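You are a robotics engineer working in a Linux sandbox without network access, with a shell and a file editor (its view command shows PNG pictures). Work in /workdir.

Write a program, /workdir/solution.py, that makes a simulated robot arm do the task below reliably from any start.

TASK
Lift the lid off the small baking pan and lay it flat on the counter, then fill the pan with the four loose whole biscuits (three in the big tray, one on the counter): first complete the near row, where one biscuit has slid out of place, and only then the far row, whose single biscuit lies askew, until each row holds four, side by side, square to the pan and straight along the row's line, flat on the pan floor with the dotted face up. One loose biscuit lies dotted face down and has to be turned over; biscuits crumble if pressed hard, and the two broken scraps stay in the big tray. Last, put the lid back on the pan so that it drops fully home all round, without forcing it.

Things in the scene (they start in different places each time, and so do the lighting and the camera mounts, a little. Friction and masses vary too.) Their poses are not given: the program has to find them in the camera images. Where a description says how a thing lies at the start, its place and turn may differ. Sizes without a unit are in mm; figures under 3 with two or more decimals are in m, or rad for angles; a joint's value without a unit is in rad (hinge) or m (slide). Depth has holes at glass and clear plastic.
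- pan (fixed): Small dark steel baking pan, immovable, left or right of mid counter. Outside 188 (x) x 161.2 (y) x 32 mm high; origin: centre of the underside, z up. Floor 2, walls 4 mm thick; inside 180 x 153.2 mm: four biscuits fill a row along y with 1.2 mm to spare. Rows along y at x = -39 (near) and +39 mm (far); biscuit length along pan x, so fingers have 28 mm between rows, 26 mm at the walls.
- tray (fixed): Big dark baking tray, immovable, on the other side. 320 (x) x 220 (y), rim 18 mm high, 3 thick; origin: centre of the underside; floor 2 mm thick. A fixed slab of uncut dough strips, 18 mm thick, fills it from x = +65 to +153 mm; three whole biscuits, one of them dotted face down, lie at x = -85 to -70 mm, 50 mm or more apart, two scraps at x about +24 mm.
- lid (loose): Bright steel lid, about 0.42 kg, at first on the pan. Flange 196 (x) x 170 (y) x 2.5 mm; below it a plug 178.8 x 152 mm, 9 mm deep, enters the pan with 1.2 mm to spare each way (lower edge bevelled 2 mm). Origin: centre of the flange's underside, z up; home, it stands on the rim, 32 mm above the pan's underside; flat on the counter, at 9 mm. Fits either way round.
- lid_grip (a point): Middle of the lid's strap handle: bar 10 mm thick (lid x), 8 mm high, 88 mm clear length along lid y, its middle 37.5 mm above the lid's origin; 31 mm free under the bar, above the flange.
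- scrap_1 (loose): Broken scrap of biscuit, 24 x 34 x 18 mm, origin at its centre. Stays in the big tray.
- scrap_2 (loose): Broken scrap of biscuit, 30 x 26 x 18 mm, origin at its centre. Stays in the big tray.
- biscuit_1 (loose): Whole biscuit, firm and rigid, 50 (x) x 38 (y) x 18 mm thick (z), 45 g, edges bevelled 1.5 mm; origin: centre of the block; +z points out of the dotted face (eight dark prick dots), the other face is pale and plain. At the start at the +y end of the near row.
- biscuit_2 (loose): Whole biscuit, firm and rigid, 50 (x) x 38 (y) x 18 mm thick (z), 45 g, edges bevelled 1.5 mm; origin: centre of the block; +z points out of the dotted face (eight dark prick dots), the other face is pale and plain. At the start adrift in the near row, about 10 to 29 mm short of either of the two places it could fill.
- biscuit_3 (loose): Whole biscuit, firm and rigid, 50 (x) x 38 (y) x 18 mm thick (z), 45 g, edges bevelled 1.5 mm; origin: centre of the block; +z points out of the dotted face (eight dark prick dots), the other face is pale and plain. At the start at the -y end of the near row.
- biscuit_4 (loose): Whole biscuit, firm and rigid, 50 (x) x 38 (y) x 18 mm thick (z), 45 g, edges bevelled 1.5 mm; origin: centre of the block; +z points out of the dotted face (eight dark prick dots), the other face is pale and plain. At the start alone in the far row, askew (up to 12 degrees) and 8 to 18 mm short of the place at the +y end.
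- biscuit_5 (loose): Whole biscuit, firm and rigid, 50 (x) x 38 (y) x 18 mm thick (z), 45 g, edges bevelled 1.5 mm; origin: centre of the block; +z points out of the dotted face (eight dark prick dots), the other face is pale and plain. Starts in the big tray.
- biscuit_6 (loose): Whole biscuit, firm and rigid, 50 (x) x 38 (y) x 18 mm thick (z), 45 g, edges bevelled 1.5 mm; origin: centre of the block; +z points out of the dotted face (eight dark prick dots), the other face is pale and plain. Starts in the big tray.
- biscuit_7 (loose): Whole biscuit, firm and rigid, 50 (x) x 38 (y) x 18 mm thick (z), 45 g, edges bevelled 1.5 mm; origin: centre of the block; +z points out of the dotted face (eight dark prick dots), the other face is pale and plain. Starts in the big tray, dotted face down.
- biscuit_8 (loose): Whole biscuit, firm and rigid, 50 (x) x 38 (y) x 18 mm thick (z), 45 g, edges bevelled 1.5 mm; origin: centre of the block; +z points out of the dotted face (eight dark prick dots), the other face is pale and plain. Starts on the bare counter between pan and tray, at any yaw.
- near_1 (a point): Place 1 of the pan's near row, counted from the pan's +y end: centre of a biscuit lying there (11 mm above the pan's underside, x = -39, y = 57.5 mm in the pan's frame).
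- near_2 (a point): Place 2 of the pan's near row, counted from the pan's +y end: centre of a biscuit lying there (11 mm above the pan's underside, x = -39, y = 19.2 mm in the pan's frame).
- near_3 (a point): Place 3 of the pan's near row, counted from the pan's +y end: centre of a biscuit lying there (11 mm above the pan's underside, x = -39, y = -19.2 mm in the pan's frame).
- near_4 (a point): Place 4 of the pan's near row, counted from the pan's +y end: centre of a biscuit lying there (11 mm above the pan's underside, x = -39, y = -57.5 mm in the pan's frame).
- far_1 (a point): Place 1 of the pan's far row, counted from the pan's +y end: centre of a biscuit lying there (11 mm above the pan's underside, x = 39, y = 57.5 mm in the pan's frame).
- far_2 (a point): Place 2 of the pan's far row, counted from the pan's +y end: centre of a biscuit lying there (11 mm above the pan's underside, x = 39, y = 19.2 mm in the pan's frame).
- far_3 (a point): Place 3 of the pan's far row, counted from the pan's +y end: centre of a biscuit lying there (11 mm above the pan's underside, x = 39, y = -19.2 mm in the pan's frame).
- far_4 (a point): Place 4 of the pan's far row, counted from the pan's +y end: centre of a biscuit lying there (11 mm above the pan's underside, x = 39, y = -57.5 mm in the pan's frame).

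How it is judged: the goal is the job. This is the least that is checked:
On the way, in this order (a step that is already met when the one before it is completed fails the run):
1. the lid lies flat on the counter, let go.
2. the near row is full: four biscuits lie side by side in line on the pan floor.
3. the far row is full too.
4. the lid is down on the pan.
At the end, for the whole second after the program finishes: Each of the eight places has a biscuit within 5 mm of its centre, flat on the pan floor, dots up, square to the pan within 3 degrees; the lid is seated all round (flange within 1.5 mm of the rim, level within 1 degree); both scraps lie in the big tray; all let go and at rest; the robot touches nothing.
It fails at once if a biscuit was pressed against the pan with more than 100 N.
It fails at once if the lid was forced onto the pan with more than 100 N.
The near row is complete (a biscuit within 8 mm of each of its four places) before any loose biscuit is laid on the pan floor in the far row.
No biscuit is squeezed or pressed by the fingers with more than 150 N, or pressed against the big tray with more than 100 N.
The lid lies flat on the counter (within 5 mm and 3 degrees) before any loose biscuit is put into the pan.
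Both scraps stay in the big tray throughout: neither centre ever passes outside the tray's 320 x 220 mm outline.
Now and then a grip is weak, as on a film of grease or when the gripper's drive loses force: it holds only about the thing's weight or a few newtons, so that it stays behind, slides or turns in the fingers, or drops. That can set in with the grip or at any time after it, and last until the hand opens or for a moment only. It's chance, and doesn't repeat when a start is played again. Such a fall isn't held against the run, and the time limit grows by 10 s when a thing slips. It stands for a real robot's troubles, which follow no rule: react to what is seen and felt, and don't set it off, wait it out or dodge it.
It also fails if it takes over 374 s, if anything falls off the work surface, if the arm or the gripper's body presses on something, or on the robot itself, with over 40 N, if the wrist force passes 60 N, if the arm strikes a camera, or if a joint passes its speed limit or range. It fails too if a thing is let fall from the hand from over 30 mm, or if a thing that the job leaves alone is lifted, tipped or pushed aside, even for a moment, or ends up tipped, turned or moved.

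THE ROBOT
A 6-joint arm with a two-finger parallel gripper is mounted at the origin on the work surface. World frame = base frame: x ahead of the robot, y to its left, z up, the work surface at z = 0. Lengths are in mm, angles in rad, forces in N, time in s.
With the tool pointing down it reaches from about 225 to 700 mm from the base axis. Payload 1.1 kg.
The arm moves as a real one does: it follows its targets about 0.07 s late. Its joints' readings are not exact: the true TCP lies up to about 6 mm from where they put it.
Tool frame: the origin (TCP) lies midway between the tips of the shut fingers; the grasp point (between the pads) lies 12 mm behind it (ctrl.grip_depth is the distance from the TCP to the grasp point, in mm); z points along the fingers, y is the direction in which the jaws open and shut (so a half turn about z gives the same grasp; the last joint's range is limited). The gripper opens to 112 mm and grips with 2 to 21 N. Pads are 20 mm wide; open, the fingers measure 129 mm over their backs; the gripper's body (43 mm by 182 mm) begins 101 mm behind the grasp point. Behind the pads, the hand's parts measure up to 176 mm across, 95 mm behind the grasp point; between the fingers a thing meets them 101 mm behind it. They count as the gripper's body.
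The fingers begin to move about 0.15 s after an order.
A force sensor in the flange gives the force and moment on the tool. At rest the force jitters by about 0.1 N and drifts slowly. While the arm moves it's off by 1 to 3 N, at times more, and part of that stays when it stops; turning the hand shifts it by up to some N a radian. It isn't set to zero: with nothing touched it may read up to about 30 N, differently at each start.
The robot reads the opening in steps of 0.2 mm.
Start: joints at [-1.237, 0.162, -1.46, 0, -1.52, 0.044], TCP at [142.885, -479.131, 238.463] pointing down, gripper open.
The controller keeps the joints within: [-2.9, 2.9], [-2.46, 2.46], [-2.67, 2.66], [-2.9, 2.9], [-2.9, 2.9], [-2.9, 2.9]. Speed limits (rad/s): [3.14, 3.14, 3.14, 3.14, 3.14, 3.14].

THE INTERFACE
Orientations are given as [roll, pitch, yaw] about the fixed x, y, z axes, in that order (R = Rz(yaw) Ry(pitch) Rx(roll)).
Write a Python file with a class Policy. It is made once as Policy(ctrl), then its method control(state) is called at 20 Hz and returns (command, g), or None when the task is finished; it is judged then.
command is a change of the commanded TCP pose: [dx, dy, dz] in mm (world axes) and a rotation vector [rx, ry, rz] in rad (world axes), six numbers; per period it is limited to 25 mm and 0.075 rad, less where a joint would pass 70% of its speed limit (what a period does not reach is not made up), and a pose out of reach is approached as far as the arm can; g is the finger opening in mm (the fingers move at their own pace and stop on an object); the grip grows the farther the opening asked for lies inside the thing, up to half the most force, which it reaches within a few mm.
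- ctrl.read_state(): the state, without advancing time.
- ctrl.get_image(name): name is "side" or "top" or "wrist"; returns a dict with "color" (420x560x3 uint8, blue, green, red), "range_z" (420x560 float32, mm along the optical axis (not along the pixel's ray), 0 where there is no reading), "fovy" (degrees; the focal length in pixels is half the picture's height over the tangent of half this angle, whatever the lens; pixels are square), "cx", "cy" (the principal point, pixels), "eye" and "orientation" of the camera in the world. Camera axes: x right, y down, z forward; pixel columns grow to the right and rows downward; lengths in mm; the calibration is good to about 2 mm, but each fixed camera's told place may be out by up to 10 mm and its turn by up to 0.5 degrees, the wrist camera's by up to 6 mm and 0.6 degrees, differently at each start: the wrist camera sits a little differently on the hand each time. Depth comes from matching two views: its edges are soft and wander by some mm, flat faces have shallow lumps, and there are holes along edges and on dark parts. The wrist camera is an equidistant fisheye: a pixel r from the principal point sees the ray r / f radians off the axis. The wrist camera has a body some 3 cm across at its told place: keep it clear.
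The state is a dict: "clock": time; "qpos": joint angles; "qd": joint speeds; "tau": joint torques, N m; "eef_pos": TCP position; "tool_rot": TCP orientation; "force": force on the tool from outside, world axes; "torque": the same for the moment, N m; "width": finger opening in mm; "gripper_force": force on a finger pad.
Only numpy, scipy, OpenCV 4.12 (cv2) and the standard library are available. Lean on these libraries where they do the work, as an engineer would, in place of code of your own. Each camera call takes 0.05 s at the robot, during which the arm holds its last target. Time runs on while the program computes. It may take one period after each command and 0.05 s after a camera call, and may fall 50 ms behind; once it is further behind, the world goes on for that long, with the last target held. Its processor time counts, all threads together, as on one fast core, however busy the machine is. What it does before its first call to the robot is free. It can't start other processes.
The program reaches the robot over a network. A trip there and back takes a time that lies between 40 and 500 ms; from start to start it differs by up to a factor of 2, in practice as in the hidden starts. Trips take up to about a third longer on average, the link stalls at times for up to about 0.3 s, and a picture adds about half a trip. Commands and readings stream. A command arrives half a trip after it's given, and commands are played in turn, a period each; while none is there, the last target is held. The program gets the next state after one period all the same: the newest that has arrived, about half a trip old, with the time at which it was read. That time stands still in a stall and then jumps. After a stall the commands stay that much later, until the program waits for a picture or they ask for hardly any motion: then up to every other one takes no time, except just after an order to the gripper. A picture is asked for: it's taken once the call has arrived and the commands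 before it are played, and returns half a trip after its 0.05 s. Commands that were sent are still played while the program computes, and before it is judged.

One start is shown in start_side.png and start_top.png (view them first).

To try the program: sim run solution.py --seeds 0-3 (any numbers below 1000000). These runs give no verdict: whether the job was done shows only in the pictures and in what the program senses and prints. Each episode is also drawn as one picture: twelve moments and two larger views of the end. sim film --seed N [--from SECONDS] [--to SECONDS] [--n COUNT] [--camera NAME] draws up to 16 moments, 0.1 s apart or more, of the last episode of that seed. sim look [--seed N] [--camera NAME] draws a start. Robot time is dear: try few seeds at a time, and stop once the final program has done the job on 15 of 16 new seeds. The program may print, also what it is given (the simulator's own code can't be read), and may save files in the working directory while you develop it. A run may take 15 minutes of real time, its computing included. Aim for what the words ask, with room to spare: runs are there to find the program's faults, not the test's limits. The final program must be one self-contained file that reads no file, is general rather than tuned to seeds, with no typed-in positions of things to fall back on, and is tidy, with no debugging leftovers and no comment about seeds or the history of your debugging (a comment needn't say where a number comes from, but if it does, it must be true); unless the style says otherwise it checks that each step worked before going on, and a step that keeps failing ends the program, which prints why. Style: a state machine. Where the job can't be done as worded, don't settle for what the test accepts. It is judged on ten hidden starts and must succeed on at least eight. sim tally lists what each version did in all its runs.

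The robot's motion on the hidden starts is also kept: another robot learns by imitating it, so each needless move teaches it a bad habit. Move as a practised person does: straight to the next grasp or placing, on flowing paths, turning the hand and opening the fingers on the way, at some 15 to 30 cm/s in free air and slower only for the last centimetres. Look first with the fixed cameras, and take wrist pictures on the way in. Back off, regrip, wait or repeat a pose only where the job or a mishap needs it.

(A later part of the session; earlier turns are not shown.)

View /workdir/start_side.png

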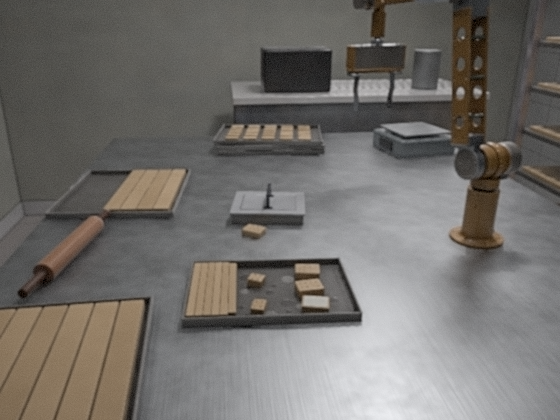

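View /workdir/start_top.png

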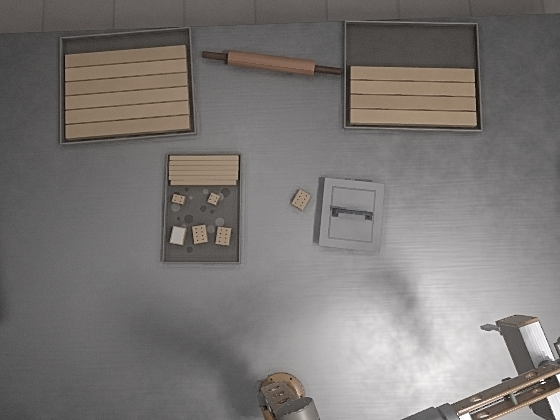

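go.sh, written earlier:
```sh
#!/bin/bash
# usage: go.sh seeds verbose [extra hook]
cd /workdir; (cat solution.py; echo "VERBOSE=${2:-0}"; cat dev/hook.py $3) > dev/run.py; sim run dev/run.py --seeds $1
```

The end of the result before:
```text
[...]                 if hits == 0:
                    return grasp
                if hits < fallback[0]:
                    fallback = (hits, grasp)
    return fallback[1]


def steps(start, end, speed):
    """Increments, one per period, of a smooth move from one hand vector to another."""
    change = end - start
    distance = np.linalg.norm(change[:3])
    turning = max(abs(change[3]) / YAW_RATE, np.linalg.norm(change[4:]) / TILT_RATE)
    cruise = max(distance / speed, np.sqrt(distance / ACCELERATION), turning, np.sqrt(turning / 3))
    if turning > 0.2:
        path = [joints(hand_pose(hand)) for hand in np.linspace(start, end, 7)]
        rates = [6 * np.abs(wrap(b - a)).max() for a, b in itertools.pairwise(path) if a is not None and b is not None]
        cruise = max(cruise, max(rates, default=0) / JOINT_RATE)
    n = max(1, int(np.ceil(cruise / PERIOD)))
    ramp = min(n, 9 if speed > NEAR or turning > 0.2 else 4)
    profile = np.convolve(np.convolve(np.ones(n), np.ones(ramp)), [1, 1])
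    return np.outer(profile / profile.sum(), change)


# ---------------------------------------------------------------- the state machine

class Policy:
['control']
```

```bash
cd /workdir && python3 -c "import ast;ast.parse(open('solution.py').read())" && sim run solution.py --seeds 100-102 2>&1 | tail -40
```

```text
seed 100: ran (88.09 s, 0.53 s of it while the program computed)
  peaks (forces smoothed over 0.04 s; joint_speed as a share of its limit): {'wrist_N': 6.05, 'joint_speed': 0.55}
  printed:
    Done. 8 biscuits lie within 0.8 mm and 0.6 deg of their places; the lid is 0.4 mm above the rim, tilted 0.1 deg.
seed 101: ran (86.48 s, 0.4 s of it while the program computed)
  peaks (forces smoothed over 0.04 s; joint_speed as a share of its limit): {'wrist_N': 7.5, 'joint_speed': 0.52}
  printed:
    40.2 s: a biscuit is not to be seen after letting go
    Done. 8 biscuits lie within 0.9 mm and 0.6 deg of their places; the lid is 0.4 mm above the rim, tilted 0.1 deg.
seed 102: ran (83.03 s, 0.36 s of it while the program computed)
  peaks (forces smoothed over 0.04 s; joint_speed as a share of its limit): {'wrist_N': 5.65, 'joint_speed': 0.53}
  printed:
    Done. 8 biscuits lie within 0.6 mm and 0.9 deg of their places; the lid is 0.3 mm above the rim, tilted 0.1 deg.
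seed 100 drawn, picture: /workdir/pics/film_39_100.png
seed 101 drawn, picture: /workdir/pics/film_39_101.png
seed 102 drawn, picture: /workdir/pics/film_39_102.png
3 run
```

View /workdir/pics/film_39_101.png

```bash
cd /workdir && grep -n "not to be seen after letting go" -B45 -A25 solution.py
```

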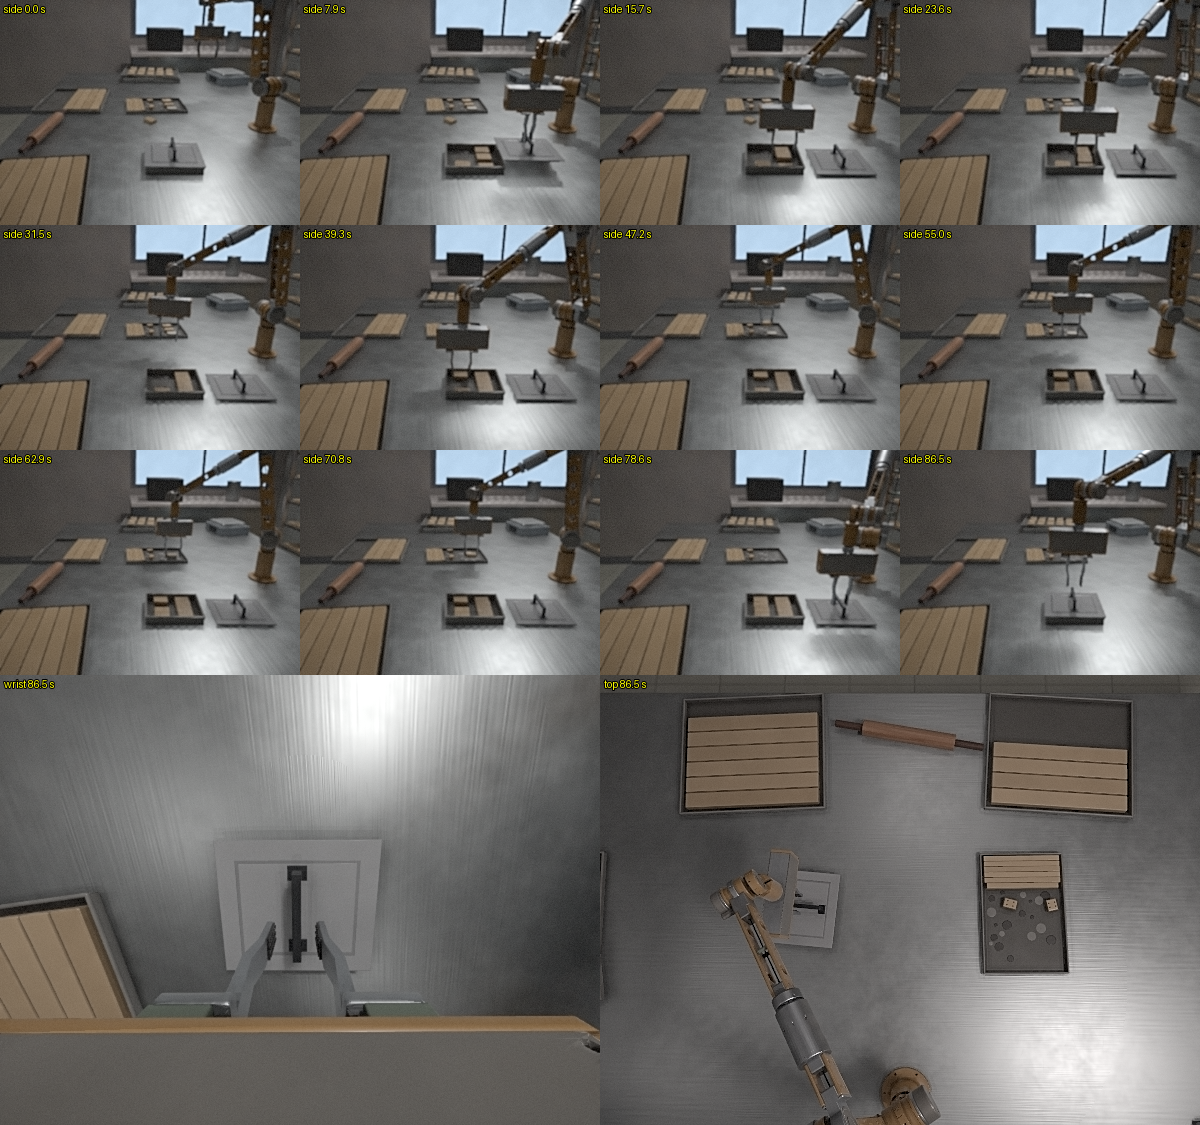

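```text
1381-                legs = [(T, NEAR, 4) for T in (moved(self.tool, 4 * UP), moved(grasp.tool, 4 * UP), grasp.tool)]
1382-        else:
1383-            top = biscuit.centre[2] + half_height(biscuit.T)
1384-            if outside_by(scene.pan, PAN_HALF, biscuit.centre) < 70:
1385-                top = max(top, PAN_HEIGHT)
1386-            above = moved(grasp.tool, (top + 8 - fingertip_height(grasp.tool, grasp.opening)) * UP)
1387-            legs = self.route(above, clear_z=above[2, 3]) + [(grasp.tool, CREEP if grasp.careful else NEAR, 3)]
1388-        if grasp.careful:
1389-            yield from self.move(*legs[:-1])
1390-            yield from self.hold(4)
1391-            legs = legs[-1:]
1392-        reached = yield from self.move(*legs, guard=BUMP_FORCE * (0.7 if grasp.careful else 1.5))
1393-        if not reached or not (yield from self.close_on(grasp.size)):
1394-            self.mishap("the fingers did not close on the biscuit")
1395-            self.opening = grasp.opening
1396-            yield from self.hold(4 * reached)
1397-            yield from self.back_off(50)
1398-            yield from self.look_for_biscuits()
1399-            return self.plan
1400-
1401-        scene.biscuits.remove(biscuit)
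1402-        self.biscuit, self.lost_at = biscuit, biscuit.T
1403-        self.held = np.linalg.inv(grasp.tool) @ biscuit.T
1404-        if grasp.lay_down is not None:
1405-            return self.lay_down
1406-        return self.slide if self.sliding else self.insert
1407-
1408-    def biscuit_lost(self):
1409-        self.mishap("a biscuit slipped from the fingers")
1410-        self.held = None
1411-        if self.hand[2] < CARRY_Z - 10:
1412-            yield from self.back_off(CARRY_Z - self.hand[2])
1413-        return self.search
1414-
1415-    def legs_to_seat(self, final):
1416-        """Legs that push the held biscuit along the row just off the floor and then set it down."""
1417-        return [(self.tool_placing(moved(final, HOVER * UP)), SLOW / 2, 3), (self.tool_placing(final), SLOW / 2, 0)]
1418-
1419-    def check_place(self):
1420-        """Let go of the biscuit in the pan and look whether it fills its place."""
1421-        expected = self.tool @ self.held
1422-        self.catches = 0
1423-        yield from self.let_go(BISCUIT_OPENING)
1424-        yield from self.look_for_biscuits()
1425-        if self.scene.nearest(expected[:3, 3], 25) is None:
1426:            self.mishap("a biscuit is not to be seen after letting go")
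1427-            return self.search
1428-        row, place = self.place
1429-        if place not in self.scene.row(row)[0]:
1430-            self.mishap("a biscuit does not lie true in its place")
1431-        return self.plan
1432-
1433-    def slide(self):
1434-        """Slide a biscuit that is adrift in its row into its place, squaring it on the way."""
1435-        entry, final = self.scene.seat(*self.place)
1436-        self.held = self.squared(self.held)
1437-        self.count("slid a biscuit", 8)
1438-        legs = [(moved(self.tool, HOVER * UP), SLOW, 0)]
1439-        if abs(self.scene.along_row(self.biscuit) - PLACES_Y[self.place[1]]) > 4:
1440-            legs.append((self.tool_placing(moved(entry, HOVER * UP)), 2 * SLOW, 3))
1441-        yield from self.move(*legs, *self.legs_to_seat(final), guard=BUMP_FORCE)
1442-        return self.biscuit_lost if self.grip_lost() else self.check_place
1443-
1444-    @staticmethod
1445-    def squared(held):
1446-        """A held biscuit's pose without the measuring noise that the flat pads rule out."""
1447-        rot = spin(swing(held[:3, 0], np.array([0, np.sign(held[1, 0]), 0.0]))) @ held[:3, :3]
1448-        if -rot[2, 2] > np.cos(np.radians(3)):
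1449-            rot = spin(swing(rot[:, 2], -UP)) @ rot
1450-        return pose(rot, held[:3, 3] * [1, 0, 1])
1451-
--
1462-            self.held = self.squared(held)
1463-        row, place = self.place
1464-        filled, adrift = self.scene.row(row)
1465-        sits_well = held is not None and -held[2, 2] > np.cos(0.4) and abs(held[0, 3]) < 8 and held[2, 3] > -10
1466-        blocked = place in filled or any(abs(self.scene.along_row(b) - PLACES_Y[place]) < 42 for b in adrift)
1467-        if not sits_well or blocked or self.gap_too_narrow(row):
1468-            self.mishap("a biscuit cannot go in yet and is laid aside")
1469-            rest = settled((self.tool @ self.held)[:3, :3])
1470-            self.grasp.lay_down = pose(rest, self.scene.biscuit_spot(self.hand[:3]) + half_height(rest) * UP)
1471-            self.grasp.careful = True
1472-            return self.lay_down
1473-
1474-        entry, final = self.scene.seat(row, place)
1475-        if len(filled) == 3:
1476-            legs = [(self.tool_placing(final), SLOW, 0)]
1477-        else:
1478-            legs = [(self.tool_placing(moved(entry, HOVER * UP)), 1.5 * SLOW, 0), *self.legs_to_seat(final)]
1479-        if (yield from self.touch_down(*legs)):
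1480-            return self.check_place
1481-        if self.grip_lost():
1482-            return self.biscuit_lost
1483-        self.mishap("a biscuit caught on its way in")
1484-        self.catches += 1
1485-        return self.insert
1486-
1487-    def lay_down(self):
1488-        """Lay the biscuit down outside the pan, mostly a quarter turn nearer to dots up."""
1489-        goal = self.grasp.lay_down
1490-        tool = goal @ np.linalg.inv(self.held)
1491-        if np.linalg.norm((tool - self.tool)[:2, 3]) < 15:
1492-            lift = np.linalg.norm(BISCUIT[:2] if abs(self.held[1, 0]) < 0.5 else BISCUIT[1:]) / 2 + FLOOR + 5
1493-            start = self.tool @ self.held
1494-            legs = [(moved(self.tool, max(lift - start[2, 3], 0) * UP), NEAR, 0),
1495-                    (moved(tool, max(lift - goal[2, 3], 3) * UP), NEAR, 4)]
1496-        else:
1497-            legs = self.route(moved(tool, 20 * UP), CARRY_Z + 15)
1498-        if not (yield from self.move(*legs)):
1499-            return self.biscuit_lost
1500-        yield from self.touch_down((tool, CREEP if self.grasp.careful else 2 * SLOW, 0))
1501-        if self.grip_lost():
1502-            return self.biscuit_lost
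1503-        yield from self.let_go(self.grasp.size + 14)
1504-        self.scene.biscuits.append(Biscuit(goal))
1505-        yield from self.look_for_biscuits()
1506-        if self.scene.nearest(goal[:3, 3], 30) is None:
1507:            self.mishap("a biscuit is not to be seen after letting go")
1508-            return self.search
1509-        return self.plan
1510-
1511-    def search(self):
1512-        """Look for a missing biscuit where it was last held, in the pan, in the tray, then from the top."""
1513-        scene = self.scene
1514-        self.count("searched for a biscuit", 8)
1515-        spots = [T[:3, 3] for T in (self.lost_at, scene.pan, scene.tray @ pose(None, (-60, 0, 0))) if T is not None]
1516-        self.lost_at = None
1517-        for spot in spots:
1518-            above = self.tool_above(pose(scene.pan[:3, :3], spot), 105, back=50)
1519-            yield from self.move(*self.route(above), opening=BISCUIT_OPENING)
1520-            yield from self.look_for_biscuits()
1521-            if len(scene.biscuits) >= 8:
1522-                return self.plan
1523-        yield from self.move(*self.route(hand_pose(START_HAND)))
1524-        for T in spot_biscuits(top_view(self.ctrl.get_image("top")), moved(scene.lid, -scene.top_error)):
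1525-            biscuit = Biscuit(moved(T, scene.top_error), exact=False)
1526-            known = any(np.linalg.norm(b.centre - biscuit.centre) < 30 for b in scene.biscuits)
1527-            if not known and not scene.in_pan(biscuit):
1528-                scene.biscuits.append(biscuit)
1529-        return self.plan
1530-
1531-    def close_pan(self):
1532-        """Lower the lid into the pan, let go, and look whether it is home."""
```

```bash
cd /workdir && sim film --seed 101 --from 38.5 --to 43 --n 8 --camera wrist; cat dev/go.sh; cat dev/show.py | head -60
```

```bash
cd /workdir && sed -n 1,620p solution.py
```

```text
picture: /workdir/pics/part_0_101.png
#!/bin/bash
# usage: go.sh seeds verbose [extra hook]
cd /workdir; (cat solution.py; echo "VERBOSE=${2:-0}"; cat dev/hook.py $3) > dev/run.py; sim run dev/run.py --seeds $1
import sys,pickle;sys.path.insert(0,'/workdir')
from solution import *
from plot import plot
np.set_printoptions(precision=2,suppress=True,linewidth=180)
def load(n):
    log,ims,mount=pickle.load(open(f'/workdir/data/run_{n}.pkl','rb'));W=[i for i in ims if 'camera' in i]
    return log,W,Lens(W[0]['im'],True)
def view(i,lens): return View(i['im'],lens,i['camera'],i['tool'],i['width'])
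def box(I,v,T,size,col):
    C=np.array(list(itertools.product((-.5,.5),repeat=3)))*size;p=v.pixels(to_world(T,C)).round().astype(int)
    for a in range(8):
        for b in(1,2,4):
            if not a&b:cv2.line(I,tuple(p[a]),tuple(p[a|b]),(255,0,0) if a&1 and b!=1 else col)
if __name__=='__main__':
    log,W,lens=load(sys.argv[1]);t0,t1=map(float,sys.argv[2:4]);O=[]
    for i in W:
        if t0<=i['t']<=t1:
            v=view(i,lens);I=i['im']['color'].copy()
            for T in find_biscuits(v):box(I,v,T,BISCUIT,(0,0,255))
            cv2.putText(I,'%.1f %s'%(i['t'],i['step']),(5,410),0,.6,(0,255,255));O.append(I)
    O=O[:12];O+=[O[0]*0]*(-len(O)%3)
    cv2.imwrite('data/a.png',np.vstack([np.hstack(O[i:i+3]) for i in range(0,len(O),3)]))
    L=[l for l in log if t0<=l[0]['clock']<=t1];P=np.array([l[0]['eef_pos'] for l in L]);t=[l[0]['clock'] for l in L]
    plot('data/b.png',t,[('z',np.minimum([[l[0]['eef_pos'][2],l[1][2]] for l in L],110)),('xy',P[:,:2]-P[:,:2].mean(0)),('F',[l[0]['force']-L[0][0]['force'] for l in L]),('w',[[l[0]['width'],l[2],l[0]['gripper_force']] for l in L]),('qd',[l[0]['qd'] for l in L])])
```

```text
"""Take the lid off the baking pan, fill the pan with biscuits, put the lid back.

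The top camera gives the layout. The wrist camera, calibrated on the finger pads, measures
each thing on the way in and again in the hand. A state machine (class Policy) picks each
next step from what was last seen, so a slipped or dropped thing is simply fetched again.

Lengths are in mm, angles in rad, forces in N. A pose is a 4x4 matrix. Heights count from
the counter as the wrist camera last saw it.
"""
import itertools

import cv2
import numpy as np
from scipy import ndimage
from scipy.optimize import least_squares
from scipy.spatial.transform import Rotation

cv2.setNumThreads(1)

# The things
BISCUIT = np.array([50.0, 38.0, 18.0])
DOTS = np.array([(x, y) for x in (-16.5, -5.5, 5.5, 16.5) for y in (-8.0, 8.0)])
PAN_HALF = np.array([94.0, 80.6])
PAN_INNER_Y = 76.6
PAN_HEIGHT = 32.0
FLOOR = 2.0                                 # thickness of the pan's and the tray's floor
ROWS_X = (-39.0, 39.0)                      # near, far
PLACES_Y = (57.5, 19.2, -19.2, -57.5)
TRAY_HALF = np.array([160.0, 110.0])
SLAB_SIZE = np.array([88.0, 205.0])
SLAB_X = 109.0
LID_HALF = np.array([98.0, 85.0])
LID_LINE = np.array([73.0, 60.0])           # half size of the rectangle engraved on the lid
LID_FLANGE = 2.5
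LID_PLUG = 9.0
LID_BAR = 10.0
LID_GRIP_Z = 23.5                           # TCP above the lid's origin

# The robot
PERIOD = 0.05
START_HAND = np.array([142.885, -479.131, 238.463, -1.281, 0.0, 0.0])
SHOULDER_Z, SHOULDER_Y, UPPER_ARM, FOREARM = 197.33, 14.53, 383.5, 438.43
WRIST_Y, HAND_LENGTH = -36.46, 315.2
JOINT_RANGE = np.array([2.8, 2.35, 2.55, 1.7, 2.8, 2.8])   # the part that is used
PAD_BOX = ((-8.6, 7.9), (0.9, 3.0), (-34.6, -0.15))     # dark part, y from the jaw's face
FINGER_HALF_WIDTH, FINGER_THICKNESS = 10.0, 8.5

# The motion
FAST, LADEN, NEAR, SLOW, CREEP = 270.0, 190.0, 110.0, 30.0, 14.0    # mm/s
ACCELERATION = 900.0
YAW_RATE, TILT_RATE, JOINT_RATE = 1.2, 1.0, 1.7        # rad/s
CARRY_Z = 50.0
BISCUIT_OPENING, LID_OPENING = 64.0, 36.0
SQUEEZE = 4.0                               # how far inside a thing the fingers are sent
HOVER = 2.5                                 # a biscuit's height above the floor while it is pushed
BUMP_FORCE = 12.0
MAX_TRIES = 5
UP = np.array([0.0, 0.0, 1.0])


class GiveUp(Exception):
    """A step keeps failing."""


# ---------------------------------------------------------------- geometry

def pose(rot=None, pos=(0, 0, 0)):
    T = np.eye(4)
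    T[:3, :3] = np.eye(3) if rot is None else rot
    T[:3, 3] = pos
    return T


def spin(rotvec):
    return Rotation.from_rotvec(rotvec).as_matrix()


def euler(angles):
    return Rotation.from_euler("xyz", angles).as_matrix()


def flat_pose(x, y, z, yaw):
    return pose(spin(UP * yaw), (x, y, z))


def moved(T, offset):
    return pose(T[:3, :3], T[:3, 3] + offset)


def to_world(T, points):
    return points @ T[:3, :3].T + T[:3, 3]


def to_local(T, points):
    return (points - T[:3, 3]) @ T[:3, :3]


def unit(v):
    return v / np.linalg.norm(v)


def wrap(angle, period=2 * np.pi):
    return (angle + period / 2) % period - period / 2


def yaw_of(T):
    return np.arctan2(T[1, 0], T[0, 0])


def tilt_of(T):
    return np.arccos(np.clip(T[2, 2], -1, 1))


def swing(a, b):
    """Rotation vector of the shortest turn that takes unit vector a to b."""
    axis = np.cross(a, b)
    sine = np.linalg.norm(axis)
    return axis * np.arctan2(sine, a @ b) / max(sine, 1e-9)


def half_turned(T):
    return T @ flat_pose(0, 0, 0, np.pi)


def facing_like(T, other):
    """T, or T after a half turn about its z axis, whichever is nearer to the other pose."""
    return T if T[:3, 0] @ other[:3, 0] >= 0 else half_turned(T)


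def outside_by(T, half, points):
    """How far points lie outside a rectangle in T's xy plane (negative inside)."""
    return (np.abs(to_local(T, points)[..., :2]) - half).max(-1)


def outline_points(half, per_side):
    """Points along the sides of a rectangle."""
    along, edge = np.linspace(-1, 1, per_side), np.ones(per_side)
    return np.vstack([np.column_stack(pair) for s in (-1, 1) for pair in ((along, s * edge), (s * edge, along))]) * half


def segment_distance(point, a, b):
    point, span = (point - a)[..., :2], (b - a)[:2]
    along = np.clip(point @ span / max(span @ span, 1e-6), 0, 1)
    return np.linalg.norm(point - along[..., None] * span, axis=-1)


def half_height(rot):
    """Height of a biscuit's centre above its lowest point."""
    return np.abs(rot[2, :3]) @ BISCUIT / 2


def settled(rot):
    """The nearest orientation in which a biscuit rests on one of its faces."""
    k = np.abs(rot[2]).argmax()
    return spin(swing(rot[:, k] * np.sign(rot[2, k]), UP)) @ rot


def hand_pose(hand):
    """Pose of a hand vector: x, y, z, yaw, and the tilt from pointing down about x and y."""
    return pose(spin([hand[4], hand[5], 0]) @ euler([np.pi, 0, hand[3]]), hand[:3])


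def hand_vector(T):
    """Inverse of hand_pose, with the yaw wound so that the last joint is nearest to zero."""
    tilt = swing(-UP, T[:3, 2])
    wrist = T[:3, 3] - HAND_LENGTH * T[:3, 2]
    azimuth = np.arctan2(wrist[1], wrist[0])
    yaw = azimuth + wrap(yaw_of(spin(-tilt) @ T[:3, :3]) - azimuth)
    return np.array([*T[:3, 3], yaw, *tilt[:2]])


def joints(T):
    """The joint angles for a tool pose, or None if it is out of reach."""
    wrist_axis = np.zeros(3)
    for _ in range(4):
        x, y, z = T[:3, 3] - HAND_LENGTH * T[:3, 2] - WRIST_Y * wrist_axis - SHOULDER_Z * UP
        if np.hypot(x, y) < 200:
            return None
        reach = np.sqrt(x * x + y * y - SHOULDER_Y ** 2)
        cosine = (reach ** 2 + z * z - UPPER_ARM ** 2 - FOREARM ** 2) / (2 * UPPER_ARM * FOREARM)
        if abs(cosine) > 0.98:
            return None
        q1 = np.arctan2(y, x) - np.arctan2(SHOULDER_Y, reach)
        q3 = -np.arccos(cosine)
        q2 = np.arctan2(reach, z) + np.arctan2(FOREARM * np.sin(q3), UPPER_ARM + FOREARM * cosine)
        forearm = euler([0, q2 - q3, q1])
        rest = forearm.T @ T[:3, :3]
        q4 = np.arctan2(rest[1, 2], rest[0, 2])
        q5 = -np.arccos(np.clip(rest[2, 2], -1, 1))
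        q6 = np.arctan2(-rest[2, 1], rest[2, 0])
        wrist_axis = forearm @ [-np.sin(q4), np.cos(q4), 0]
    return np.array([q1, q2, q3, q4, q5, q6])


def reachable(T):
    """Whether the arm takes a tool pose inside its joint ranges, clear of the wrist's singularity."""
    q = joints(T)
    return q is not None and q[4] < -0.35 and bool((np.abs(q) < JOINT_RANGE).all())


def fit_plane(points, bands):
    """Centre and upward normal of a plane, refitted to the points within each band in turn."""
    kept = points
    for band in (*bands, None):
        centre = kept.mean(0)
        normal = np.linalg.eigh(np.cov(kept.T))[1][:, 0]
        if band is not None:
            near = points[np.abs((points - centre) @ normal) < band]
            kept = near if len(near) > 10 else kept
    return centre, normal if normal[2] > 0 else -normal


def main_plane(points, band, min_up):
    """The plane that holds most points (RANSAC), with a normal at least min_up upward."""
    rng = np.random.default_rng(0)
    sample = points[rng.integers(len(points), size=600)]
    a, b, c = sample[:150], sample[150:300], sample[300:450]
    normals = np.cross(b - a, c - a)
    normals /= np.linalg.norm(normals, axis=1, keepdims=True) + 1e-9
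    votes = (np.abs(sample @ normals.T - (a * normals).sum(1)) < band).sum(0)
    votes[np.abs(normals[:, 2]) < min_up] = 0
    best = votes.argmax()
    if votes[best] < 60:
        return None
    centre, normal = fit_plane(points[np.abs((points - a[best]) @ normals[best]) < band], (band, band))
    return (centre, normal) if normal[2] > min_up else None


def plane_frame(centre, normal):
    return pose(spin(swing(UP, normal)), centre)


def bounding_rectangle(frame, points):
    """Pose (x along the long side) and size of the tightest rectangle in a frame's xy plane."""
    corners = cv2.boxPoints(cv2.minAreaRect(to_local(frame, points)[:, :2].astype(np.float32)))
    short, long = sorted((corners[1] - corners[0], corners[2] - corners[1]), key=np.linalg.norm)
    T = frame @ flat_pose(*corners.mean(0), 0, np.arctan2(long[1], long[0]))
    return T, np.linalg.norm([long, short], axis=1)


# ---------------------------------------------------------------- pictures

def disc(size):
    return cv2.getStructuringElement(cv2.MORPH_ELLIPSE, (size, size))


def morph(mask, operation, size):
    return cv2.morphologyEx(mask.astype(np.uint8), operation, disc(size)) > 0


def blobs(mask, min_area):
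    """Row and column indices of each connected region of a mask."""
    count, labels, stats, _ = cv2.connectedComponentsWithStats(mask.astype(np.uint8), connectivity=4)
    for i in range(1, count):
        x, y, w, h, area = stats[i]
        if area >= min_area:
            rows, cols = np.nonzero(labels[y:y + h, x:x + w] == i)
            yield rows + y, cols + x


def sample(image, pixels):
    return ndimage.map_coordinates(image, np.moveaxis(pixels, -1, 0)[::-1], order=1)


class Lens:
    """A pinhole or equidistant fisheye camera model."""

    def __init__(self, picture, fisheye):
        rows, cols = picture["range_z"].shape
        self.focal = rows / 2 / np.tan(np.radians(picture["fovy"]) / 2)
        self.centre = np.array([picture["cx"], picture["cy"]])
        self.fisheye = fisheye
        self.all_rays = self.rays(np.dstack(np.meshgrid(range(cols), range(rows)))).astype(np.float32)

    def rays(self, pixels):
        xy = (pixels - self.centre) / self.focal
        if self.fisheye:
            angle = np.linalg.norm(xy, axis=-1, keepdims=True) + 1e-9
            xy = xy * np.tan(angle) / angle
        return np.concatenate([xy, np.ones_like(xy[..., :1])], -1)

    def pixels(self, points):
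        radius = np.linalg.norm(points[..., :2], axis=-1, keepdims=True) + 1e-9
        spread = np.arctan2(radius, points[..., 2:]) / radius if self.fisheye else 1 / points[..., 2:]
        return self.centre + self.focal * spread * points[..., :2]


class View:
    """A picture with the world point of each pixel. Only a wrist view has a tool pose."""

    def __init__(self, picture, lens, camera, tool=None, width=0.0):
        self.lens, self.camera, self.tool, self.width = lens, camera, tool, width
        self.depth = cv2.medianBlur(picture["range_z"], 5)
        self.local = lens.all_rays * self.depth[..., None]
        self.points = self.transformed(camera)
        self.valid = self.depth > 0
        colour = cv2.GaussianBlur(picture["color"].astype(np.float32), (0, 0), 0.7)
        self.red = np.ascontiguousarray(colour[..., 2])
        self.warmth = (self.red - colour[..., 0]) / (self.red + 5)
        self.tan = self.warmth > 0.2
        if tool is not None:
            x, y, z = cv2.split(self.transformed(np.linalg.inv(tool) @ camera))
            fingers = (np.abs(x) < 16) & (np.abs(np.abs(y) - width / 2 - 13) < 12) & (z < -1)
            self.hand = fingers | (self.valid & (self.depth < 115))
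            self.valid &= ~self.hand
            self.by_fingers = (np.abs(x) < 18) & (np.abs(np.abs(y) - width / 2 - 10) < 17) & (z < 6)

    def transformed(self, T):
        return cv2.transform(self.local, T[:3].astype(np.float32))

    def level(self, pivot, band, floor_height):
        """Turn the view about a pivot and lower it so that the counter is z = 0.

        floor_height gives the expected height at points (NaN where it is in doubt).
        Returns how far the view was lowered.
        """
        points = self.points[::5, ::5][self.valid[::5, ::5]].astype(float)
        points[:, 2] -= floor_height(points)
        reach = 350 if self.tool is not None else 700
        points = points[(np.abs(points[:, 2]) < band) & (np.linalg.norm((points - pivot)[:, :2], axis=1) < reach)]
        if len(points) < 300:
            return 0.0
        centre, normal = fit_plane(points, (band / 2, band / 4, band / 6))
        rot = spin(swing(normal, UP))
        drop = (rot @ (centre - pivot) + pivot)[2]
        fix = pose(rot, pivot - rot @ pivot - drop * UP)
        self.camera = fix @ self.camera
        self.tool = None if self.tool is None else fix @ self.tool
        self.points = self.transformed(self.camera)
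        return drop

    def pixels(self, points):
        return self.lens.pixels(to_local(self.camera, points))

    def on_plane(self, pixels, centre, normal):
        rays = self.lens.rays(pixels) @ self.camera[:3, :3].T
        eye = self.camera[:3, 3]
        return eye + rays * ((centre - eye) @ normal / (rays @ normal))[..., None]

    def facing(self, point, normal):
        return unit(self.camera[:3, 3] - point) @ normal

    def raised(self):
        """Pixels on things that stand above the counter and the floors."""
        return self.valid & (self.points[..., 2] > 7)

    def bright(self, share):
        """Pixels that are at least a share as bright as the tan things in the picture."""
        tan = self.red[::2, ::2][(self.tan & self.raised())[::2, ::2]]
        return self.red > share * (np.median(tan) if len(tan) > 100 else 130)

    def smooth(self):
        """Pixels away from the blurred steps in the depth."""
        return cv2.morphologyEx(self.depth, cv2.MORPH_GRADIENT, disc(3)) < 6

    def sees_through(self, point):
        """Whether the picture shows empty space at a point."""
        u, v = np.round(self.pixels(point)).astype(int)
        patch = self.depth[max(v - 4, 0):max(v + 5, 0), max(u - 4, 0):max(u + 5, 0)]
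        return patch.size == 81 and np.percentile(patch, 10) > to_local(self.camera, point)[2] + 2

    def obstacles(self):
        """Points on whatever stands above the floors, without the blur round the hand."""
        keep = self.raised() & self.smooth() & ~self.by_fingers & ~morph(self.hand, cv2.MORPH_DILATE, 13)
        return self.points[::3, ::3][keep[::3, ::3]].astype(float)


def calibrate_mount(picture, lens, told_mount, tool, width):
    """The wrist camera's pose on the hand, from the two dark pads and the counter's slope."""
    shade = np.log(cv2.GaussianBlur(picture["color"].astype(np.float32).mean(2), (0, 0), 0.6) + 10)
    box = np.array(list(itertools.product(*PAD_BOX))) + [0, width / 2, 0]
    pads = (box, box * [1, -1, 1])
    view = View(picture, lens, tool @ told_mount, tool, width)
    view.level(tool[:3, 3], 12, lambda points: 0.0)
    up_in_camera = view.camera[2, :3]

    def mount_at(x):
        return pose(told_mount[:3, :3] @ spin(x[3:]), told_mount[:3, 3] + x[:3])

    def find_pad(corners, reach):
        hull = cv2.convexHull(corners.astype(np.float32))[:, 0]
        outline, outward = [], []
        for a, b in zip(hull, np.roll(hull, -1, 0)):
            along = unit(b - a)
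            for s in np.arange(0.5, np.linalg.norm(b - a)):
                outline.append(a + s * along)
                outward.append((along[1], -along[0]))
        shift = np.zeros(2)
        for step, n in ((1.0, reach), (0.2, 4)):
            shifts = shift + step * np.mgrid[-n:n + 1, -n:n + 1].reshape(2, -1).T
            at = shifts[:, None] + outline
            contrast = np.tanh(2 * (sample(shade, at + outward) - sample(shade, at - outward))).mean(1)
            shift = shifts[contrast.argmax()]
        if contrast.max() < 0.25:
            raise GiveUp("the wrist camera does not show the finger pads")
        return corners.mean(0) + shift

    def misfit(x, seen):
        mount = mount_at(x)
        pixels = np.array([lens.pixels(to_local(mount, pad)).mean(0) for pad in pads])
        slope = ((tool @ mount)[:3, :3] @ up_in_camera)[:2]
        return np.r_[(pixels - seen).ravel() / 0.4, slope / 0.004, x[:3] / 4, x[3:] / 0.008]

    x = np.zeros(6)
    for reach in (17, 2):
        seen = [find_pad(lens.pixels(to_local(mount_at(x), pad)), reach) for pad in pads]
        x = least_squares(misfit, x, args=(seen,), x_scale=[1, 1, 1, 0.005, 0.005, 0.005]).x
    return mount_at(x)


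def top_view(picture):
    view = View(picture, Lens(picture, False), pose(euler(picture["orientation"]), picture["eye"]))
    view.level(view.camera[:3, 3], 30, lambda points: 0.0)
    weight = cv2.GaussianBlur(view.valid.astype(np.float32), (0, 0), 1.0)
    view.height = cv2.GaussianBlur(view.points[..., 2] * view.valid, (0, 0), 1.0) / (weight + 1e-6)
    return view


def top_outline(view, region, height):
    points = view.on_plane(np.column_stack(region[::-1]), height * UP, UP)
    return bounding_rectangle(pose(None, height * UP), points)


def spot_lid(view):
    """Rough pose of the lid on the pan in the top view, x pointing away from the robot."""
    for region in blobs(morph((view.height > 19) & (view.height < 90) & ~view.tan, cv2.MORPH_OPEN, 5), 1500):
        T, size = top_outline(view, region, PAN_HEIGHT + LID_FLANGE)
        if np.abs(size - 2 * LID_HALF).max() < 28 and abs(np.median(view.height[region]) - 34) < 8:
            return moved(facing_like(T, np.eye(4)), -LID_FLANGE * UP)
    return None


def spot_tray(view, biscuits):
    """Rough pose of the big tray in the top view, from its slab of dough."""
    for region in blobs(morph(view.tan & (view.height > 8), cv2.MORPH_CLOSE, 3), 1000):
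        T, size = top_outline(view, region, 20.0)
        if np.abs(size[::-1] - SLAB_SIZE).max() < 25:
            options = [T @ flat_pose(0, 0, -20, side * np.pi / 2) @ pose(None, (-SLAB_X, 0, 0)) for side in (1, -1)]
            return max(options, key=lambda tray: sum(outside_by(tray, TRAY_HALF, b[:3, 3]) < 0 for b in biscuits))
    return None


def spot_biscuits(view, lid):
    """Rough poses of whole biscuits in the top view; their volume tells them from scraps."""
    raised = (view.height > 7) & ~morph(view.height > 70, cv2.MORPH_DILATE, 9)
    raised &= view.tan | (outside_by(lid, LID_HALF, view.points) > 12)
    found = []
    for region in blobs(morph(raised & (view.tan | view.bright(0.8)), cv2.MORPH_OPEN, 3), 60):
        height = np.percentile(view.height[region], 80)
        points = view.on_plane(np.column_stack(region[::-1]), height * UP, UP).astype(np.float32)
        pixel_area = (np.median(view.depth[region]) / view.lens.focal) ** 2
        share = len(points) * pixel_area * height / BISCUIT.prod()
        if 0.75 < share < 4.2:
            stop = (cv2.TERM_CRITERIA_MAX_ITER, 20, 0)
            _, labels, centres = cv2.kmeans(points, max(1, round(share / 1.15)), None, stop, 3, cv2.KMEANS_PP_CENTERS)
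            for i, (x, y, _) in enumerate(centres):
                face_down = view.tan[region][labels.ravel() == i].mean() < 0.3
                if 200 < np.hypot(x, y) < 700:
                    length = np.linalg.eigh(np.cov(points[labels.ravel() == i, :2].T))[1][:, 1]
                    rot = euler([np.pi * face_down, 0, np.arctan2(length[1], length[0])])
                    found.append(pose(rot, (x, y, height / 2)))
    return found


def find_lid(view, guess):
    """The lid's pose in a wrist view, from its top plane and its engraved rectangle, or None."""
    points = view.points[::3, ::3][view.valid[::3, ::3] & ~view.tan[::3, ::3]].astype(float)
    points = points[(points[:, 2] > 7) & (outside_by(guess, LID_HALF, points) < 70)]
    plane = main_plane(points, 1.5, 0.75) if len(points) > 500 else None
    if plane is None:
        return None
    centre, normal = plane
    on_top = view.raised() & (np.abs(view.points @ normal.astype(np.float32) - centre @ normal) < 2.5)
    on_top = morph(on_top, cv2.MORPH_OPEN, 9)
    regions = list(blobs(on_top, 3000))
    if not regions:
        return None
    rows, cols = (np.concatenate(index) for index in zip(*regions))
    outline, size = bounding_rectangle(plane_frame(*plane), view.points[rows[::3], cols[::3]])
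    origin = guess[:3, 3] - normal * ((guess[:3, 3] - centre) @ normal)
    frames = [facing_like(outline, guess), pose(spin(swing(guess[:3, 2], normal)) @ guess[:3, :3], origin)]
    if np.abs(size - 2 * LID_HALF).max() > 14:
        frames.reverse()
    fits = (fit_engraving(view, frame, on_top) for frame in frames)
    return next((lid for lid in fits if lid is not None), None)


def fit_engraving(view, frame, on_top):
    """The lid's pose from its engraved rectangle, sought round a frame on its top, or None."""
    margin = 40
    half = np.round(LID_LINE).astype(int) + 10
    grid = np.dstack(np.meshgrid(*(np.arange(-h - margin, h + margin + 1.0) for h in half)))
    pixels = view.pixels(to_world(frame, np.dstack([grid, 0 * grid[..., 0]]))).astype(np.float32)
    flat = cv2.remap(view.red, pixels, None, cv2.INTER_LINEAR)
    usable = morph(cv2.remap(on_top.astype(np.uint8), pixels, None, cv2.INTER_NEAREST), cv2.MORPH_ERODE, 5)
    groove = np.clip(cv2.morphologyEx(flat, cv2.MORPH_BLACKHAT, disc(9)) / (flat + 5) - 0.04, 0, 0.1) * usable
    xy, weight = grid[groove > 0], groove[groove > 0]

    def local(x):
        return (xy - x[:2]) @ spin(UP * x[2])[:2, :2]

    def off_line(x):
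        return (np.abs(local(x)) - LID_LINE).max(1)

    def match(yaw):
        template = np.zeros(2 * half[::-1] + 1, np.float32)
        corners = cv2.boxPoints((half.tolist(), (2 * LID_LINE).tolist(), np.degrees(yaw)))
        cv2.polylines(template, [np.round(corners).astype(np.int32)], True, 1.0, 3)
        _, score, _, at = cv2.minMaxLoc(cv2.matchTemplate(groove.astype(np.float32), template, cv2.TM_CCORR))
        return score, at[0] - margin, at[1] - margin, yaw

    x = np.array(max(match(yaw) for yaw in np.radians(np.arange(-6, 7, 2)))[1:])
    for band in (5.0, 3.5):
        close = np.abs(off_line(x)) < band
        xy, weight = xy[close], weight[close]
        if len(xy) < 500:
            return None
        x = least_squares(lambda x: off_line(x) * np.sqrt(weight), x, x_scale=[1, 1, 0.01]).x
    on_sides = np.concatenate([(side * local(x) > LID_LINE - 3).sum(0) for side in (1, -1)])
    return frame @ flat_pose(x[0], x[1], -LID_FLANGE, x[2]) if (on_sides > 90).sum() >= 3 else None


def find_dots(view, faces):
    """Pixel centres of the dark prick dots within a mask of faces."""
    bright = cv2.morphologyEx(view.red, cv2.MORPH_CLOSE, disc(13))
    darkness = (1 - view.red / (bright + 1)) * morph(morph(faces, cv2.MORPH_CLOSE, 9), cv2.MORPH_ERODE, 3)
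    darkness *= view.valid
    dots = []
    for threshold in (0.2, 0.11):           # the second finds dots that glare has made faint
        for rows, cols in blobs(darkness > threshold, 5):
            weight = darkness[rows, cols] - 0.75 * threshold
            dot = np.array([cols, rows]) @ weight / weight.sum()
            if len(rows) < 110 and (np.abs(np.reshape(dots, (-1, 2)) - dot).max(1) > 4).all():
                spread = np.linalg.eigvalsh(np.cov(rows, cols)) + 0.1
                if spread[1] < 5 * spread[0]:
                    dots.append(dot)
    return np.array(dots).reshape(-1, 2)


def match_dots(xy):
    """Lay the dot pattern on points in a plane: (x, y, yaw, which points fit), or None."""
    z = xy @ [1, 1j]
    model = DOTS @ [1, 1j]
    i, j = np.nonzero(np.triu(np.abs(np.abs(z[:, None] - z) - 11) < 1.5))
    if not len(i):
        return None
    turn = np.repeat(np.exp(1j * np.angle(z[j] - z[i])), 6)
    origin = np.repeat(z[i], 6) - turn * np.tile(model[:6], len(i))
    gaps = np.abs((origin[:, None] + turn[:, None] * model)[:, :, None] - z)
    gaps = gaps[np.clip(3 - gaps.min(2), 0, 1).sum(1).argmax()]
    found = gaps.min(1) < 2.8
    if found.sum() < 6 or np.ptp(DOTS[found, 0]) < 30:
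        return None
    used = gaps.argmin(1)[found]
    a, b = model[found], z[used]
    turn = np.exp(1j * np.angle(np.vdot(a - a.mean(), b - b.mean())))
    origin = b.mean() - turn * a.mean()
    if np.abs(origin + turn * a - b).mean() > 0.9:
        return None
    return origin.real, origin.imag, np.angle(turn), used


def find_dotted(view, faces):
    """Poses of the biscuits that show their dotted face within a mask of faces."""
    pixels = find_dots(view, faces)
    points = view.points[tuple(np.round(pixels[:, ::-1]).astype(int).T)].astype(float)
    surface = view.points[::2, ::2][faces[::2, ::2]].astype(float)
    free = points[:, 2] > 5
    found = []
    for first in range(len(points)):
        distance = np.linalg.norm(points - points[first], axis=1)
        if not free[first] or (free & (distance < 21)).sum() < 4:
            continue
        around = surface[np.linalg.norm(surface - points[free & (distance < 18)].mean(0), axis=1) < 12]
        if len(around) < 20:
            continue
        plane = fit_plane(around, (1.5,))
        for _ in range(2):
            offset = points - plane[0]
            near = np.flatnonzero(free & (np.linalg.norm(offset, axis=1) < 42) & (np.abs(offset @ plane[1]) < 4))
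            frame = plane_frame(*plane)
            fit = match_dots(to_local(frame, view.on_plane(pixels[near], *plane))[:, :2])
            if fit is None:
                break
            face = frame @ flat_pose(fit[0], fit[1], 0, fit[2])
            on_face = surface[(np.abs(to_local(face, surface)) < (20, 14, 4)).all(1)]
            plane = fit_plane(on_face, (1.5,)) if len(on_face) > 20 else plane
        if fit is not None and view.facing(*plane) > 0.5:
            free[near[fit[3]]] = False
            found.append(face @ pose(None, (0, 0, -BISCUIT[2] / 2)))
    return found


def face_looks(view, T, axis):
    """Of a biscuit's face across an axis, on the camera's side: its side, the share seen, its warmth."""
    side = np.sign(view.facing(T[:3, 3], T[:3, axis]))
    spans = [[side / 2] if k == axis else np.linspace(-0.3, 0.3, 6) for k in range(3)]
    points = to_world(T, np.array(list(itertools.product(*spans))) * BISCUIT)
    pixels = view.pixels(points)
    seen = np.abs(sample(view.depth, pixels) - to_local(view.camera, points)[:, 2]) < 4
    return side, seen.mean(), np.median(sample(view.warmth, pixels))


def border_warmth(view, T, side):
    """Warmth of colour along the border of a biscuit's large face, which is tan round the pale one."""
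    points = np.column_stack([outline_points(BISCUIT[:2] / 2 - 1.7, 12), np.full(48, side * BISCUIT[2] / 2)])
    return np.percentile(sample(view.warmth, view.pixels(to_world(T, points))), 40)


def biscuit_from_face(view, points, faces):
    """Pose of a biscuit from points that show one of some faces (long, short, deep axis), or None."""
    plane = main_plane(points, 1.2, 0.55)
    if plane is None:
        return None
    on_face = points[np.abs((points - plane[0]) @ plane[1]) < 2.0]
    face, size = bounding_rectangle(plane_frame(*plane), on_face)
    for long, short, deep in faces:
        excess = size - BISCUIT[[long, short]]
        rot = np.zeros((3, 3))
        rot[:, [long, short, deep]] = face[:3, :3]
```

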